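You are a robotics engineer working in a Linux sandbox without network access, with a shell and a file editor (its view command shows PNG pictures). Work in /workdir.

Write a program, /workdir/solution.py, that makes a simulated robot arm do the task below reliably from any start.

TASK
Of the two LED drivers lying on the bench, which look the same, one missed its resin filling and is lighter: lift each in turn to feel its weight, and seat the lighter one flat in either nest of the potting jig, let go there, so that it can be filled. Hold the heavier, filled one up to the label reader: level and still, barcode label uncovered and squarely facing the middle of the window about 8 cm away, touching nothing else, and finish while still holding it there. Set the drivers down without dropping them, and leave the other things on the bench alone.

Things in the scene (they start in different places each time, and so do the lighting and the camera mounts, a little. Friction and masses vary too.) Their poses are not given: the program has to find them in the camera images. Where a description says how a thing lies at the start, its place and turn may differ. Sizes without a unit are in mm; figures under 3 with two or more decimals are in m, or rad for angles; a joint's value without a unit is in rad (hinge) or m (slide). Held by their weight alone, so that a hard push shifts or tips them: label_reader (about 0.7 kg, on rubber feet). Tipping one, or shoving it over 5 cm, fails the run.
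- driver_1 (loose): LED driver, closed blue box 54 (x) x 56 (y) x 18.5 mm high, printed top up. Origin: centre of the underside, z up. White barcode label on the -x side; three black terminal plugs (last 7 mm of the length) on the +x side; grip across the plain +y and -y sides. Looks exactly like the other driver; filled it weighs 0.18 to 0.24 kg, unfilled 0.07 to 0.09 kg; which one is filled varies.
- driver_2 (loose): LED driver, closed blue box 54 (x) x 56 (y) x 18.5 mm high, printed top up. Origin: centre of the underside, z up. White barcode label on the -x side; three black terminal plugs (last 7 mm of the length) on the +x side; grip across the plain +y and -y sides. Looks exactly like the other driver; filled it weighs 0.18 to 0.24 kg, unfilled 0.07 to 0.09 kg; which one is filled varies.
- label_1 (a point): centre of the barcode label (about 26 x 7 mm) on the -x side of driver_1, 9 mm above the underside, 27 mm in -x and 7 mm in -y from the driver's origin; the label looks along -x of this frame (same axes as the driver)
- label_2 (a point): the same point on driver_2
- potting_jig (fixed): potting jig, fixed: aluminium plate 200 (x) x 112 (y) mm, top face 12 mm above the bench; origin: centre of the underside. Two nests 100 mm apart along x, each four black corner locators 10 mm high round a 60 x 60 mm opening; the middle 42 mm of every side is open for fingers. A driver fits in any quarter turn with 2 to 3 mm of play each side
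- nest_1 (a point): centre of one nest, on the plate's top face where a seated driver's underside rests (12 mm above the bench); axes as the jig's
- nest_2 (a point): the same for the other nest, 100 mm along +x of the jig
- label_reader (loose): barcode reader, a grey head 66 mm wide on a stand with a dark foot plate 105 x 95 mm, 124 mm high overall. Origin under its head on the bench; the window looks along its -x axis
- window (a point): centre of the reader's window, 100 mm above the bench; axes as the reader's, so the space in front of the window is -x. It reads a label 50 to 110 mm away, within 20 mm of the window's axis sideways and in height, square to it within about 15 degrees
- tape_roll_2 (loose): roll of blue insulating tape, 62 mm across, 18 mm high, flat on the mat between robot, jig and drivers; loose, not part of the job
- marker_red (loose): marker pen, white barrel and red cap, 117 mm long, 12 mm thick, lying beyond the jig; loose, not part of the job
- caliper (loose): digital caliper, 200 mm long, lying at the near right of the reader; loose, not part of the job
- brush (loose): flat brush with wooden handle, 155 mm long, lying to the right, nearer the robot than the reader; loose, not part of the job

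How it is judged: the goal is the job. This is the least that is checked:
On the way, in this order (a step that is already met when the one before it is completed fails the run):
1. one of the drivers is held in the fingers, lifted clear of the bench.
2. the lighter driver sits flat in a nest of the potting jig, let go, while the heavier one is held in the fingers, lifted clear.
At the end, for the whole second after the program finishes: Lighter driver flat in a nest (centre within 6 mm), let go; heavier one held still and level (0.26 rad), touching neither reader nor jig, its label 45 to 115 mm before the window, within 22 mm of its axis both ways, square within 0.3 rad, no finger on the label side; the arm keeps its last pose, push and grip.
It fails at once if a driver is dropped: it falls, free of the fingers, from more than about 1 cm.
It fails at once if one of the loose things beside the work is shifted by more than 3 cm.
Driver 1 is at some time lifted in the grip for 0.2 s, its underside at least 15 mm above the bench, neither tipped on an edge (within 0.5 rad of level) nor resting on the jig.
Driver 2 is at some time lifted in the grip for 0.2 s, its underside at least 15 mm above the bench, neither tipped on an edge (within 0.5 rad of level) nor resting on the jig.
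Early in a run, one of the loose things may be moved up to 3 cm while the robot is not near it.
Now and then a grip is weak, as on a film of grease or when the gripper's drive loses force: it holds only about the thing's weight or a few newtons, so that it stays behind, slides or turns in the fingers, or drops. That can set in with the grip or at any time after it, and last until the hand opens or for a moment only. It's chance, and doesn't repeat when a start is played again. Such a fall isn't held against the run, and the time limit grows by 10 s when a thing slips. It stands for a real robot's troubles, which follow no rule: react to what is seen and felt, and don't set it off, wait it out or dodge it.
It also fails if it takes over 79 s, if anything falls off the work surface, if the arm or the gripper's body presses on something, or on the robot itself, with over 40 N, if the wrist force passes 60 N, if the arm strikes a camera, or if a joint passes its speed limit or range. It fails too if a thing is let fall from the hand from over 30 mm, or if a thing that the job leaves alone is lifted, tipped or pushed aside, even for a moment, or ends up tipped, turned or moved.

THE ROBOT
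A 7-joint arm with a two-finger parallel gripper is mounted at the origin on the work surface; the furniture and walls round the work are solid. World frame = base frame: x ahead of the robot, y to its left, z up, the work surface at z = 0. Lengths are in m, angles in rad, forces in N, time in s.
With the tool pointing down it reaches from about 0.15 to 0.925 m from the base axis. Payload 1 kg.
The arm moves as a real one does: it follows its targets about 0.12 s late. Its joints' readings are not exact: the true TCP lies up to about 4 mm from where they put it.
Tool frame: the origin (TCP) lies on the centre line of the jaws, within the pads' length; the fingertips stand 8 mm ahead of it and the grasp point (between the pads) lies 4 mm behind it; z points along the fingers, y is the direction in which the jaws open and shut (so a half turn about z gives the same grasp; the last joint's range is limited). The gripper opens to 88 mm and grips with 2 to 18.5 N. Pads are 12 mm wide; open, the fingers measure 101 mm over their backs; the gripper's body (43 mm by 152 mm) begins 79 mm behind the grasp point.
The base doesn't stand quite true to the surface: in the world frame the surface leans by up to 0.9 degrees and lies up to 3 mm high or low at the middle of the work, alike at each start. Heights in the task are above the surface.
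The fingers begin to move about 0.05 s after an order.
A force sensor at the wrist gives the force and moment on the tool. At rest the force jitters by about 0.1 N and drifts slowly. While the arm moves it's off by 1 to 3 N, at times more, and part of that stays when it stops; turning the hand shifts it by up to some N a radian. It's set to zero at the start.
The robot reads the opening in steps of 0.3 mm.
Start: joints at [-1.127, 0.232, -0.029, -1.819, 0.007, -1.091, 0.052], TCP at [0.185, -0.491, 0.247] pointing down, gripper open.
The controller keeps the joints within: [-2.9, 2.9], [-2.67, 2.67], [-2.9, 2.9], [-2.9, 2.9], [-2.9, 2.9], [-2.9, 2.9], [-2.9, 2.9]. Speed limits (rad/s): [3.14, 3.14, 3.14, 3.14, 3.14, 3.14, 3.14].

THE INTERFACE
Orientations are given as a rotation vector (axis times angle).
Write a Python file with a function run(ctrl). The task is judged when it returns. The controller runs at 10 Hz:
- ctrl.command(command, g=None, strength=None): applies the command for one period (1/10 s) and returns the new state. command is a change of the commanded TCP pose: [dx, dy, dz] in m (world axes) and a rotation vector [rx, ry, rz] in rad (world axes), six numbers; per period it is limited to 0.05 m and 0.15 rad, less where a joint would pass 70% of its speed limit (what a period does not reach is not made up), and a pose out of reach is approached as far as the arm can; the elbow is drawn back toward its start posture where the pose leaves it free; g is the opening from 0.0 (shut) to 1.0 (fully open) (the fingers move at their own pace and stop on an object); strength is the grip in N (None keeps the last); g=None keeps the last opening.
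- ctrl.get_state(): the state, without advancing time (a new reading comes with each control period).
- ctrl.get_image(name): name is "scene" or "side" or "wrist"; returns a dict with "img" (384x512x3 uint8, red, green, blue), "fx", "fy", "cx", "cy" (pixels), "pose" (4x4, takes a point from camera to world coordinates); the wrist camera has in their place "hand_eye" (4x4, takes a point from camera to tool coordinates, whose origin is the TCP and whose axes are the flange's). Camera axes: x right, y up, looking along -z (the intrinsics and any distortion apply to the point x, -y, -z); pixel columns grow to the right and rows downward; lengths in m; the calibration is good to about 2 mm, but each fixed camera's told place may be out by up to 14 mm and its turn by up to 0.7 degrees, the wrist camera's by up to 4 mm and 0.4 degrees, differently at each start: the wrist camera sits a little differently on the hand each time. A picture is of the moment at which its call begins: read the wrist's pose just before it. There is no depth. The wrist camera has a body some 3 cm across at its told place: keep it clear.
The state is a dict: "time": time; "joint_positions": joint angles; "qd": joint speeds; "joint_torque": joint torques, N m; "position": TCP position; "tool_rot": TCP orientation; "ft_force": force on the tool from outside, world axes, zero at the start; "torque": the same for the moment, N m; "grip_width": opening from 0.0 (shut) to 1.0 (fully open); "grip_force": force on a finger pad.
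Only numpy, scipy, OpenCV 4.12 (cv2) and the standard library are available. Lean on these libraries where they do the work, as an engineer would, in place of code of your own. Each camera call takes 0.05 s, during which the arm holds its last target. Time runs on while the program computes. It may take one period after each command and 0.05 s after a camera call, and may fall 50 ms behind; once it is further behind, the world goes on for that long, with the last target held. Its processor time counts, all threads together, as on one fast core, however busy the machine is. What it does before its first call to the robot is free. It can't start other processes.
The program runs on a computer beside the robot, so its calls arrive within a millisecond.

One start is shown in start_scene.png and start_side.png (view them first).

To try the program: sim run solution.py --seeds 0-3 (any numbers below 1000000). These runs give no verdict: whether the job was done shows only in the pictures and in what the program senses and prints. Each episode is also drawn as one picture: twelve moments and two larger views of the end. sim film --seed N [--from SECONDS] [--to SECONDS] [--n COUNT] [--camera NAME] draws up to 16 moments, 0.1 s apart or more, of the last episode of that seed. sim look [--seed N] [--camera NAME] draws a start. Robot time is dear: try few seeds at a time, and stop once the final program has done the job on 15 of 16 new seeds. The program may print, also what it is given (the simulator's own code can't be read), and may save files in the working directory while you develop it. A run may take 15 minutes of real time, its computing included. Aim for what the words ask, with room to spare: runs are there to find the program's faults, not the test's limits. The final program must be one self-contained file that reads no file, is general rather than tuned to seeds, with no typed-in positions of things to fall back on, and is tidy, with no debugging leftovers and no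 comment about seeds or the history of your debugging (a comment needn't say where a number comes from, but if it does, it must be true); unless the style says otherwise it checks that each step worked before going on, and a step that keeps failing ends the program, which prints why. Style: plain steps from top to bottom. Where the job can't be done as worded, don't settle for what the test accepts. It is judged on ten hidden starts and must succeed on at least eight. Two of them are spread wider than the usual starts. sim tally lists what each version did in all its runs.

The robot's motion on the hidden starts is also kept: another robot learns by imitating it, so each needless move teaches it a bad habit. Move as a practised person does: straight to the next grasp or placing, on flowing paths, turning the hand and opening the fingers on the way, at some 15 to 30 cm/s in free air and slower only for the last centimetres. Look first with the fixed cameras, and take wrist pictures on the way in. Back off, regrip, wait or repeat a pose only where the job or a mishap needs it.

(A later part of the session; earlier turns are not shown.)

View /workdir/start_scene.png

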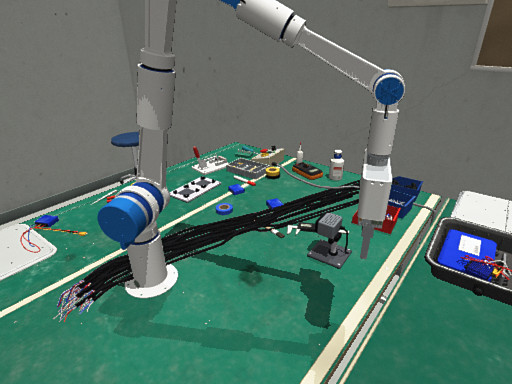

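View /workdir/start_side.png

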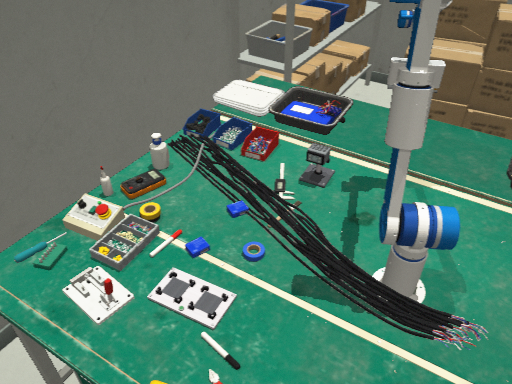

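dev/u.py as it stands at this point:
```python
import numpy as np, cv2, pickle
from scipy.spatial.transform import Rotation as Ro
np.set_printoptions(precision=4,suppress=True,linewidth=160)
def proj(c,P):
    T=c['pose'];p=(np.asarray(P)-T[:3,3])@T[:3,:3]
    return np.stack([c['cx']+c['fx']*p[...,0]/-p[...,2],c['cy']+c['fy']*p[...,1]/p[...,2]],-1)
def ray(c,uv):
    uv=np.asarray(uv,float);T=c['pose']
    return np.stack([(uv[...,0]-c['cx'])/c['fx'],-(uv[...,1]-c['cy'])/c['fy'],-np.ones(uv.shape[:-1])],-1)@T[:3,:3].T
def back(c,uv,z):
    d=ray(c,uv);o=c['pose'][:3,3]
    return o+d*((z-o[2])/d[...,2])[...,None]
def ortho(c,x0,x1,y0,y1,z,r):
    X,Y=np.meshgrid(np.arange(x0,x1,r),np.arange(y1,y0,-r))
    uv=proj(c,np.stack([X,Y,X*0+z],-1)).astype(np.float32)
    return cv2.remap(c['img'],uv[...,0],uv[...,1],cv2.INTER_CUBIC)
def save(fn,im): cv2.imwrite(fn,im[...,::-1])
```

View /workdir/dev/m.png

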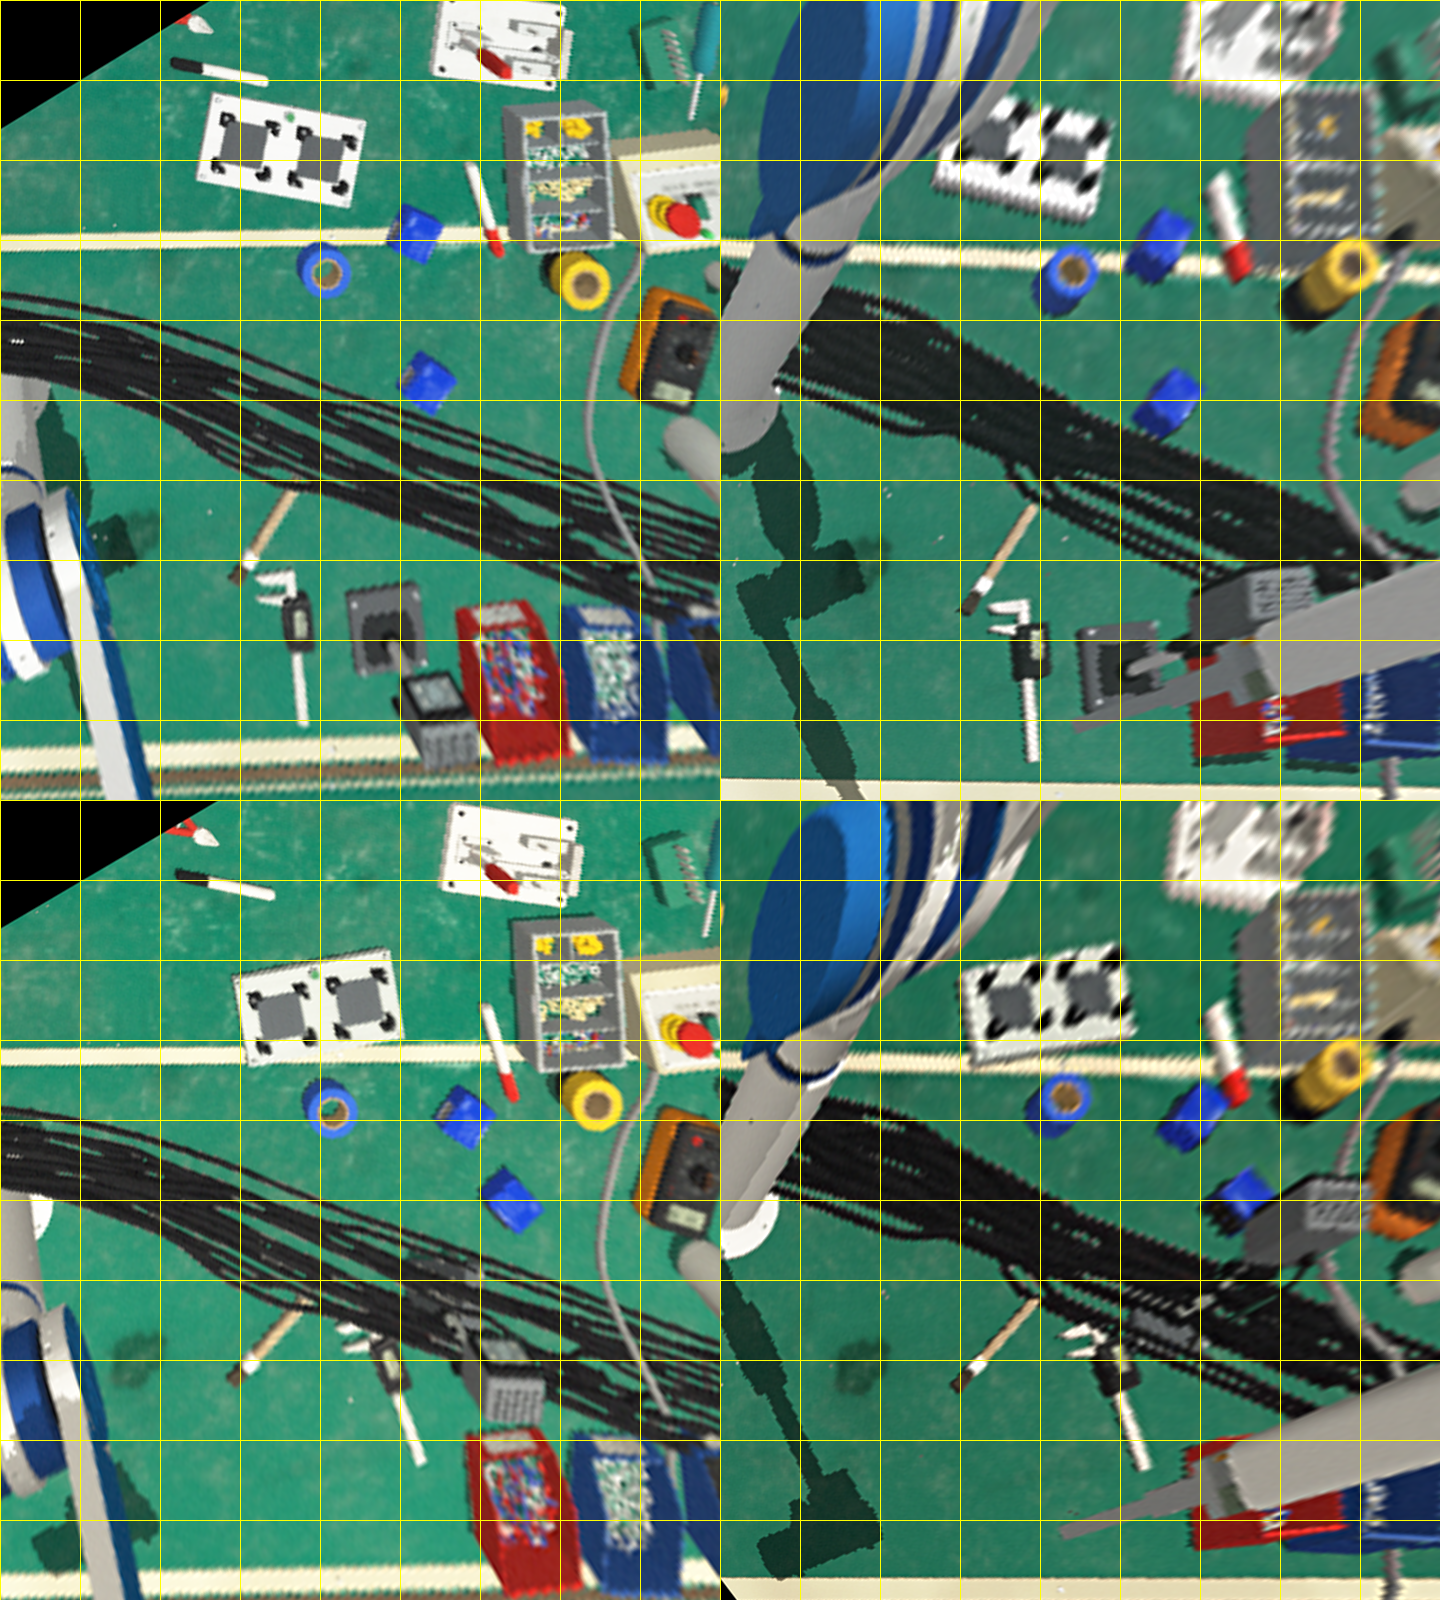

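```bash
cd /workdir; cat > dev/survey.py <<'E'
import numpy as np, cv2, pickle
from scipy.spatial.transform import Rotation as Ro
def down(yaw,tilt=0): return Ro.from_euler('z',yaw)*Ro.from_euler('x',np.pi)*Ro.from_euler('y',tilt)
def run(ctrl):
    s=ctrl.get_state(); P=[s['position'].copy(),Ro.from_rotvec(s['tool_rot'])]
    log=[];pics=[]
    def snap(tag):
        s=ctrl.get_state();c=ctrl.get_image('wrist');T=np.eye(4);T[:3,:3]=Ro.from_rotvec(s['tool_rot']).as_matrix();T[:3,3]=s['position']
        c['pose']=T@c['hand_eye'];c['state']=s;c['tag']=tag;pics.append(c)
    def go(p,yaw,tilt=0,mid=False):
        p=np.array(p);R=down(np.radians(yaw),tilt);p0,R0=P;rv=(R*R0.inv()).as_rotvec()
        n=int(max(np.linalg.norm(p-p0)/.02,np.linalg.norm(rv)/.08,4))+1
        for i in range(1,n+6):
            u=min(i/n,1);u=u*u*(3-2*u);q=p0+u*(p-p0);Q=Ro.from_rotvec(rv*u)*R0
            s=ctrl.command(np.r_[q-P[0],(Q*P[1].inv()).as_rotvec()]);P[:]=q,Q;log.append((q,Q.as_rotvec(),s))
            if mid and i==n//2: snap('mid')
        snap('still')
    go([.40,-.33,.25],-40,mid=True)
    go([.48,-.25,.25],-20)
    go([.48,-.2,.2],-85)
    go([.48,-.17,.16],-85,.3)
    go([.48,-.17,.13],-85)
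    go([.53,.0,.2],0,mid=True)
    go([.53,.01,.1],0)
    go([.53,.01,.06],-25)
    go([.60,.0,.07],-25)
    go([.52,.2,.1],-15,mid=True)
    go([.52,.2,.06],-15)
    go([.37,.3,.2],0,mid=True)
    go([.4,.3,.1],-10)
    go([.4,.3,.1],80)
    pickle.dump((log,pics),open('dev/survey.pkl','wb'))
E
sim run dev/survey.py --seeds 0; cd dev; python3 -c "
from u import *
log,pics=pickle.load(open('survey.pkl','rb'))
print(len(pics))
im=[p['img'] for p in pics]+[pics[0]['img']*0]*2
save('m.png',np.vstack([np.hstack(im[i:i+4]) for i in range(0,20,4)]))
for q,r,s in log[:70]: print('%.2f'%s['time'],(s['position']-q)*1000,s['ft_force'],s['torque'])
for p in pics: print(p['tag'],p['state']['time'],p['state']['position'],p['state']['joint_positions'],p['state']['ft_force'])
"
```

View /workdir/dev/m.png

```text
seed 0: ran (22.7 s)
  peaks (forces smoothed over 0.04 s; joint_speed as a share of its limit): {'wrist_N': 0.66, 'joint_speed': 0.41}
seed 0 drawn, picture: /workdir/pics/film_3_0.png
1 run
18
0.10 [-3.0406 -2.3031  0.1002] [-0.2369 -0.1431  0.0402] [-0.0076 -0.0005  0.0062]
0.20 [-9.4785 -7.3015  0.4696] [-0.8963  0.2864  0.0858] [-0.0158  0.0479 -0.0018]
0.30 [-14.6908 -11.3281   0.2738] [-0.6899 -0.0066  0.376 ] [-0.0204  0.0215  0.0054]
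0.40 [-18.541  -14.4391   0.121 ] [-1.1652 -0.0755  0.591 ] [-0.0224  0.0043 -0.0029]
0.50 [-21.4394 -16.8376   0.0828] [-0.4584  0.0245  0.4445] [-0.0067  0.0213  0.0148]
0.60 [-23.5134 -18.5292   0.0882] [-1.2127 -0.167  -0.0392] [ 0.005   0.0131 -0.0078]
0.70 [-24.7675 -19.5085   0.1113] [-1.3463 -0.1014  0.0978] [-0.0115  0.0199  0.0075]
0.85 [-20.747  -16.3977   0.2765] [-0.5863 -1.0701  0.1454] [-0.0233  0.0429  0.0104]
0.95 [-24.285  -19.3044   0.0648] [-1.1727 -0.9427 -0.7247] [-0.0102  0.031  -0.0136]
1.05 [-23.0259 -18.0365  -0.1686] [-0.5021  0.1968  0.2387] [-0.0084  0.0111  0.003 ]
1.15 [-20.7943 -15.0209  -0.0148] [-0.0008  0.2354 -0.0909] [0.0161 0.0109 0.0123]
1.25 [-16.794  -11.9063   0.4638] [-0.8154  0.2548  0.0059] [ 0.0125  0.     -0.0053]
1.35 [-11.4907  -8.3697   0.5503] [-0.8107  0.7215 -1.0067] [-0.0124  0.0225  0.0045]
1.45 [-5.2456 -4.0554  0.4535] [-0.4927 -0.3989 -0.0234] [0.0129 0.0132 0.0023]
1.55 [-0.3683 -0.4667  0.3505] [-0.5552  0.3887  0.0204] [ 0.0197  0.0138 -0.0078]
1.65 [0.6078 0.1374 0.327 ] [-0.6253  0.3134  0.0628] [-0.0076  0.022   0.0028]
1.75 [ 0.1614 -0.3638  0.342 ] [-0.5023  0.1743 -0.2968] [ 0.0089  0.0212 -0.0067]
1.85 [-0.0118 -0.5962  0.362 ] [-0.5233  0.263  -0.2261] [0.0043 0.0309 0.0061]
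1.95 [ 0.007  -0.6183  0.3775] [-0.4949  0.1098 -0.0878] [0.004  0.0265 0.0067]
2.10 [-5.1608 -5.7997  0.3707] [-1.0454 -0.2133  0.1474] [-0.0234  0.056   0.0149]
2.20 [-15.0849 -15.7187   0.3743] [-2.054  -0.7715  0.0754] [-0.043   0.0644 -0.0043]
2.30 [-21.216  -22.212    0.4198] [-1.1845  0.5737  0.6982] [-0.0194  0.0602  0.0024]
2.40 [-21.4656 -22.6699   0.4769] [-0.8762 -0.2804 -0.7963] [-0.0037  0.0389  0.0025]
2.50 [-17.3247 -18.3607   0.4868] [-1.3777 -0.0802 -0.3491] [0.0145 0.0282 0.0178]
2.60 [-8.3501 -9.1786  0.3922] [-1.0378 -0.4425 -0.1543] [0.0164 0.0231 0.0059]
2.70 [-1.1367 -1.6358  0.2664] [-1.0844  0.2238 -0.5239] [-0.0052  0.034   0.0058]
2.80 [0.7924 0.5647 0.2641] [-0.863  -0.1117 -0.1861] [-0.0044  0.0326  0.0132]
2.90 [ 0.297  -0.1142  0.3481] [-0.9105 -0.4334 -0.0037] [-0.0271  0.0315  0.0195]
3.00 [-0.0588 -0.6057  0.4031] [-1.1077 -0.5347 -0.0333] [0.0008 0.0461 0.0009]
3.10 [-0.0848 -0.7038  0.4225] [-0.9591 -0.0402 -0.0819] [-0.015   0.0312 -0.0078]
3.25 [-0.0732 -1.1438  0.9536] [-0.9121 -0.3277  0.1063] [-0.0104  0.0376  0.0048]
3.35 [ 0.1742 -2.3013  2.2693] [-1.23   -0.6542  0.1557] [-0.006   0.0301  0.0111]
3.45 [ 1.0465 -3.8968  4.1995] [-1.2472 -0.2674  0.4654] [-0.0094  0.043   0.0102]
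3.55 [ 1.2622 -4.9264  5.3638] [-0.65   -0.7318 -0.51  ] [-0.0059  0.0391  0.0024]
3.65 [ 1.2444 -5.6593  6.093 ] [-1.3199 -0.2084 -0.3912] [-0.0001  0.0364 -0.0057]
3.75 [ 1.2569 -6.2103  6.6484] [-0.7637 -0.0576 -0.2353] [-0.0099  0.0257  0.0046]
3.85 [ 1.2733 -6.5448  7.0113] [-0.0127 -0.1747  0.1882] [-0.0018  0.0272  0.0022]
3.95 [ 1.2878 -6.6822  7.1644] [-0.4789  0.4484 -0.3732] [ 0.0096  0.0172 -0.0041]
4.05 [ 1.2969 -6.5971  7.1006] [-0.1684 -0.0856  0.1762] [-0.0037  0.0306  0.0026]
4.15 [ 1.3075 -6.3224  6.8435] [-0.0426 -0.6078 -0.2676] [ 0.016   0.0207 -0.0014]
4.25 [ 1.3051 -5.8364  6.3735] [-0.0017 -0.6275  0.4911] [ 0.0053  0.0013 -0.0074]
4.35 [ 1.3083 -5.1536  5.7108] [ 0.1257 -0.4994 -0.5889] [ 0.0097 -0.0187 -0.0129]
4.45 [ 1.3029 -4.2685  4.8335] [ 0.5104  0.4394 -0.5515] [-0.0024 -0.009  -0.0164]
4.55 [ 1.2877 -3.179   3.7513] [ 0.7305  0.6186 -0.4286] [-0.0021 -0.0107 -0.0042]
4.65 [ 1.2671 -1.8942  2.4633] [ 0.5176  0.001  -0.2414] [-0.0101 -0.0018 -0.0122]
4.75 [ 1.1597 -0.964   1.4608] [ 0.1983 -0.4125  0.2846] [ 0.0084 -0.0042  0.0006]
4.85 [ 0.808  -0.6887  0.9741] [ 0.3518 -0.3232 -0.1646] [-0.002  -0.0084 -0.0113]
4.95 [ 0.5332 -0.6632  0.752 ] [ 0.3895  0.0422 -0.0969] [ 0.0057 -0.0085  0.0081]
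5.05 [ 0.3522 -0.6588  0.6168] [ 0.1534 -0.1143 -0.0184] [-0.0074  0.0061  0.0201]
5.15 [ 0.2371 -0.661   0.5405] [ 0.1027 -0.0938 -0.1817] [-0.0018 -0.0247 -0.005 ]
5.30 [ 0.5377 -3.8803  3.9028] [ 0.6477 -0.5204 -0.0356] [-0.0199 -0.0204 -0.0067]
5.40 [ 0.6134 -9.4342  8.8965] [-0.0531 -0.0118 -0.6895] [-0.0324 -0.0245 -0.0072]
5.50 [ -0.0811 -12.0941  11.7419] [-0.5178 -0.9633  0.1693] [0.0109 0.003  0.0033]
5.60 [ -0.7081 -10.5422  11.4846] [0.0376 0.0565 0.2655] [ 0.0649 -0.0028 -0.0049]
5.70 [-0.9939 -4.9941  6.3246] [ 0.2063 -0.0201 -0.0121] [0.106  0.002  0.0008]
5.80 [-0.8454 -0.0122  1.0397] [ 0.5231  0.1588 -0.4953] [0.1284 0.0193 0.0062]
5.90 [-0.0992  0.6499  0.1771] [ 0.3782 -0.3668 -0.1294] [ 0.104  -0.0092 -0.0118]
6.00 [ 0.2193 -0.2339  0.4757] [ 0.6873 -0.0036 -0.0901] [ 0.1043 -0.0004 -0.0003]
6.10 [ 0.0166 -0.8173  0.497 ] [ 0.3832  0.1446 -0.2534] [ 0.0972 -0.0003  0.0039]
6.20 [-0.1439 -1.0423  0.4272] [ 0.3524 -0.0315 -0.3168] [ 0.1144  0.0008 -0.0082]
6.35 [-0.7643 -0.4104  2.5556] [0.1686 0.0426 0.0303] [ 0.1086  0.0063 -0.001 ]
6.45 [-1.5151 -0.2082  6.7826] [ 0.1662  0.3103 -0.2981] [0.0995 0.0102 0.0037]
6.55 [-1.3246  0.0711  9.2806] [-0.6184 -0.7413 -0.3232] [ 0.0813  0.0007 -0.0052]
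6.65 [-1.353  -0.5122  8.7317] [ 0.9405 -0.3497 -0.2732] [ 0.0318 -0.0065  0.0054]
6.75 [-1.2048 -1.5947  4.807 ] [ 0.4033 -0.4811  0.0321] [ 0.0014 -0.0019 -0.0153]
6.85 [-1.1404 -2.3396  0.906 ] [ 0.8428 -0.3733  0.2411] [-0.0063 -0.016   0.011 ]
6.95 [-0.9947 -1.7906  0.0486] [ 0.1441 -0.0071  0.2501] [ 0.0087 -0.0084  0.0007]
7.05 [-0.4532 -0.8169  0.2168] [ 0.3204 -0.2455  0.142 ] [ 0.0099 -0.0101  0.0121]
7.15 [-0.1862 -0.614   0.3613] [0.2126 0.0522 0.0172] [ 0.0075 -0.0035  0.0089]
7.25 [ 0.0178 -0.547   0.4767] [ 0.1731  0.0152 -0.191 ] [ 0.014  -0.0065  0.0039]
mid 0.7 [ 0.2678 -0.4299  0.2482] [-0.996   0.1863  0.0501 -1.8703 -0.0102 -1.0846  0.072 ] [-1.3463 -0.1014  0.0978]
still 1.95 [ 0.4    -0.3306  0.2504] [-0.7444  0.1962  0.1322 -1.8517 -0.0293 -1.0943  0.0972] [-0.4949  0.1098 -0.0878]
still 3.1 [ 0.4799 -0.2507  0.2504] [-0.5682  0.2317  0.1724 -1.8063 -0.0444 -1.1063 -0.0312] [-0.9591 -0.0402 -0.0819]
still 5.15 [ 0.4802 -0.2007  0.2005] [-0.3097  0.2704 -0.0308 -1.8846  0.0085 -0.9861  1.1396] [ 0.1027 -0.0938 -0.1817]
still 6.2 [ 0.4799 -0.171   0.1604] [-0.0229  0.2865 -0.1206 -2.0445 -0.3739 -0.7798  1.6103] [ 0.3524 -0.0315 -0.3168]
still 7.25 [ 0.48   -0.1705  0.1305] [-0.2689  0.3391 -0.0132 -1.9799  0.0044 -0.8221  1.1994] [ 0.1731  0.0152 -0.191 ]
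mid 8.2 [ 0.4985 -0.1073  0.1555] [-0.2358  0.2912  0.1015 -1.9732 -0.0383 -0.8801  0.8171] [-1.3122  0.5161  0.2092]
still 9.75 [ 0.5301 -0.0005  0.2009] [-0.1026  0.2586  0.1921 -1.8957 -0.0589 -0.9905  0.1152] [-1.4861 -0.8095 -0.0814]
still 10.9 [0.5294 0.0094 0.1003] [-0.0136  0.3967  0.1117 -1.9756 -0.0623 -0.7721  0.1341] [-1.3286 -0.4619  0.2233]
still 12.05 [0.5304 0.0095 0.0606] [ 0.0894  0.476  -0.016  -1.9758  0.0105 -0.6882  0.5035] [-0.9756 -0.1352 -0.1199]
still 13.1 [ 0.5997 -0.0005  0.0702] [ 0.051   0.554   0.0005 -1.8004 -0.0015 -0.7869  0.4887] [-0.8783 -0.0055 -0.1368]
mid 13.65 [0.5775 0.0569 0.0789] [ 0.1421  0.5126  0.0131 -1.8476 -0.01   -0.7809  0.5476] [-1.6545 -0.3643 -0.4205]
still 14.8 [0.5197 0.1991 0.1004] [ 0.3902  0.4445  0.0406 -1.8984 -0.0254 -0.7988  0.7069] [-1.188  -0.3822 -0.0785]
still 15.85 [0.5199 0.1994 0.0605] [ 0.405   0.506   0.0225 -1.9179 -0.0179 -0.7171  0.6998] [-1.1767 -0.2045  0.0927]
mid 16.5 [0.4663 0.2351 0.1113] [ 0.4985  0.3792  0.0353 -1.9727 -0.02   -0.7892  0.7142] [-1.0629 -0.3426  0.3163]
still 17.65 [0.3701 0.2994 0.2008] [ 0.6895  0.181   0.0638 -1.9978 -0.0151 -0.9616  0.7612] [-1.4623 -0.6833 -0.38  ]
still 18.8 [0.4003 0.2997 0.101 ] [ 0.7048  0.3666  0.0008 -2.0272 -0.0019 -0.7459  0.8816] [-1.2649 -0.281  -0.0677]
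still 21.35 [0.4001 0.2995 0.1009] [ 0.5516  0.3447  0.184  -2.0575 -0.0907 -0.7449 -0.6047] [-1.1893 -2.1914  0.0999]
```

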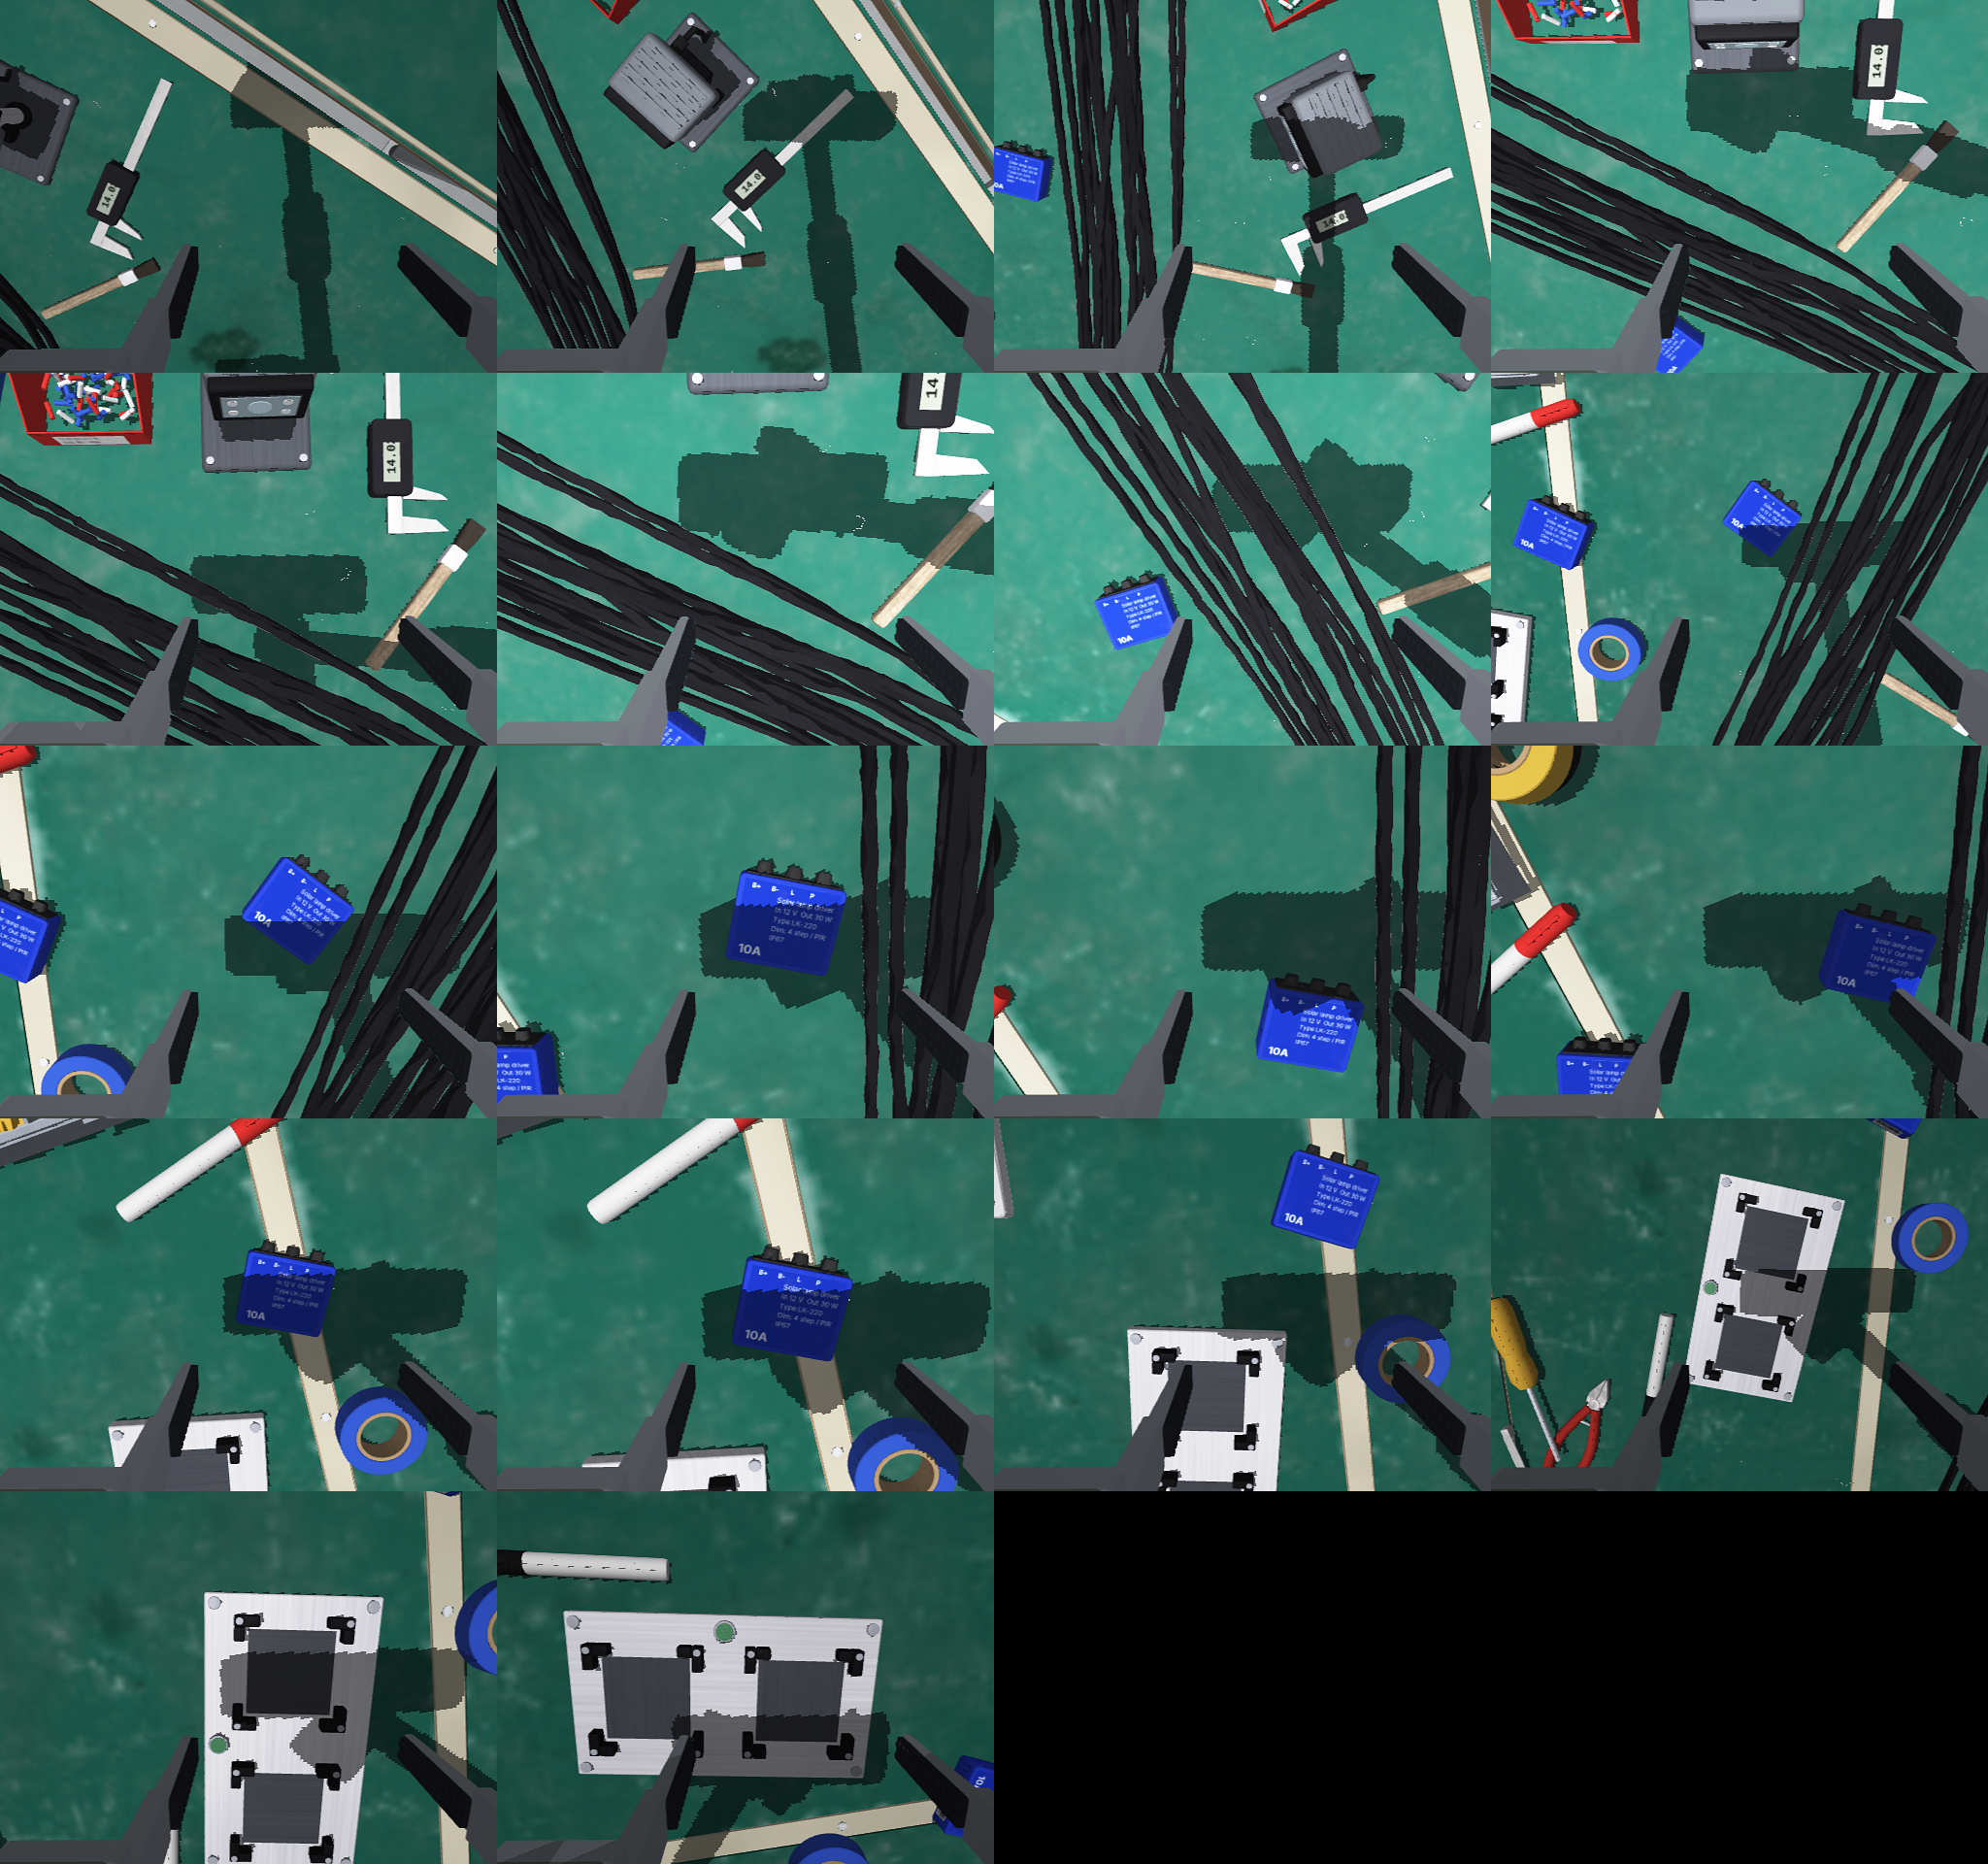

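```bash
cd /workdir/dev; python3 -c "
from u import *
log,pics=pickle.load(open('survey.pkl','rb'));d=pickle.load(open('cap_79717.pkl','rb'));e=pickle.load(open('cap_20018.pkl','rb'))
def cr(im,x,y,w): return cv2.resize(cv2.getRectSubPix(im,(w,w),(x+(w-1)/2,y+(w-1)/2)),(600,600),interpolation=cv2.INTER_CUBIC)
a=[cr(pics[1]['img'],95,0,200),cr(pics[2]['img'],255,40,150),cr(pics[4]['img'],190,0,150),
cr(d['side']['img'],265,130,60),cr(d['scene']['img'],315,200,75),cr(pics[3]['img'],185,0,150),
cr(pics[10]['img'],250,210,150),cr(pics[9]['img'],110,234,150),cr(pics[13]['img'],362,234,150)]
save('m.png',np.vstack([np.hstack(a[i:i+3]) for i in (0,3,6)]))
save('m2.png',cv2.resize(pics[17]['img'],None,fx=3,fy=3,interpolation=cv2.INTER_CUBIC))
"
```

View /workdir/dev/m.png

View /workdir/dev/m2.png

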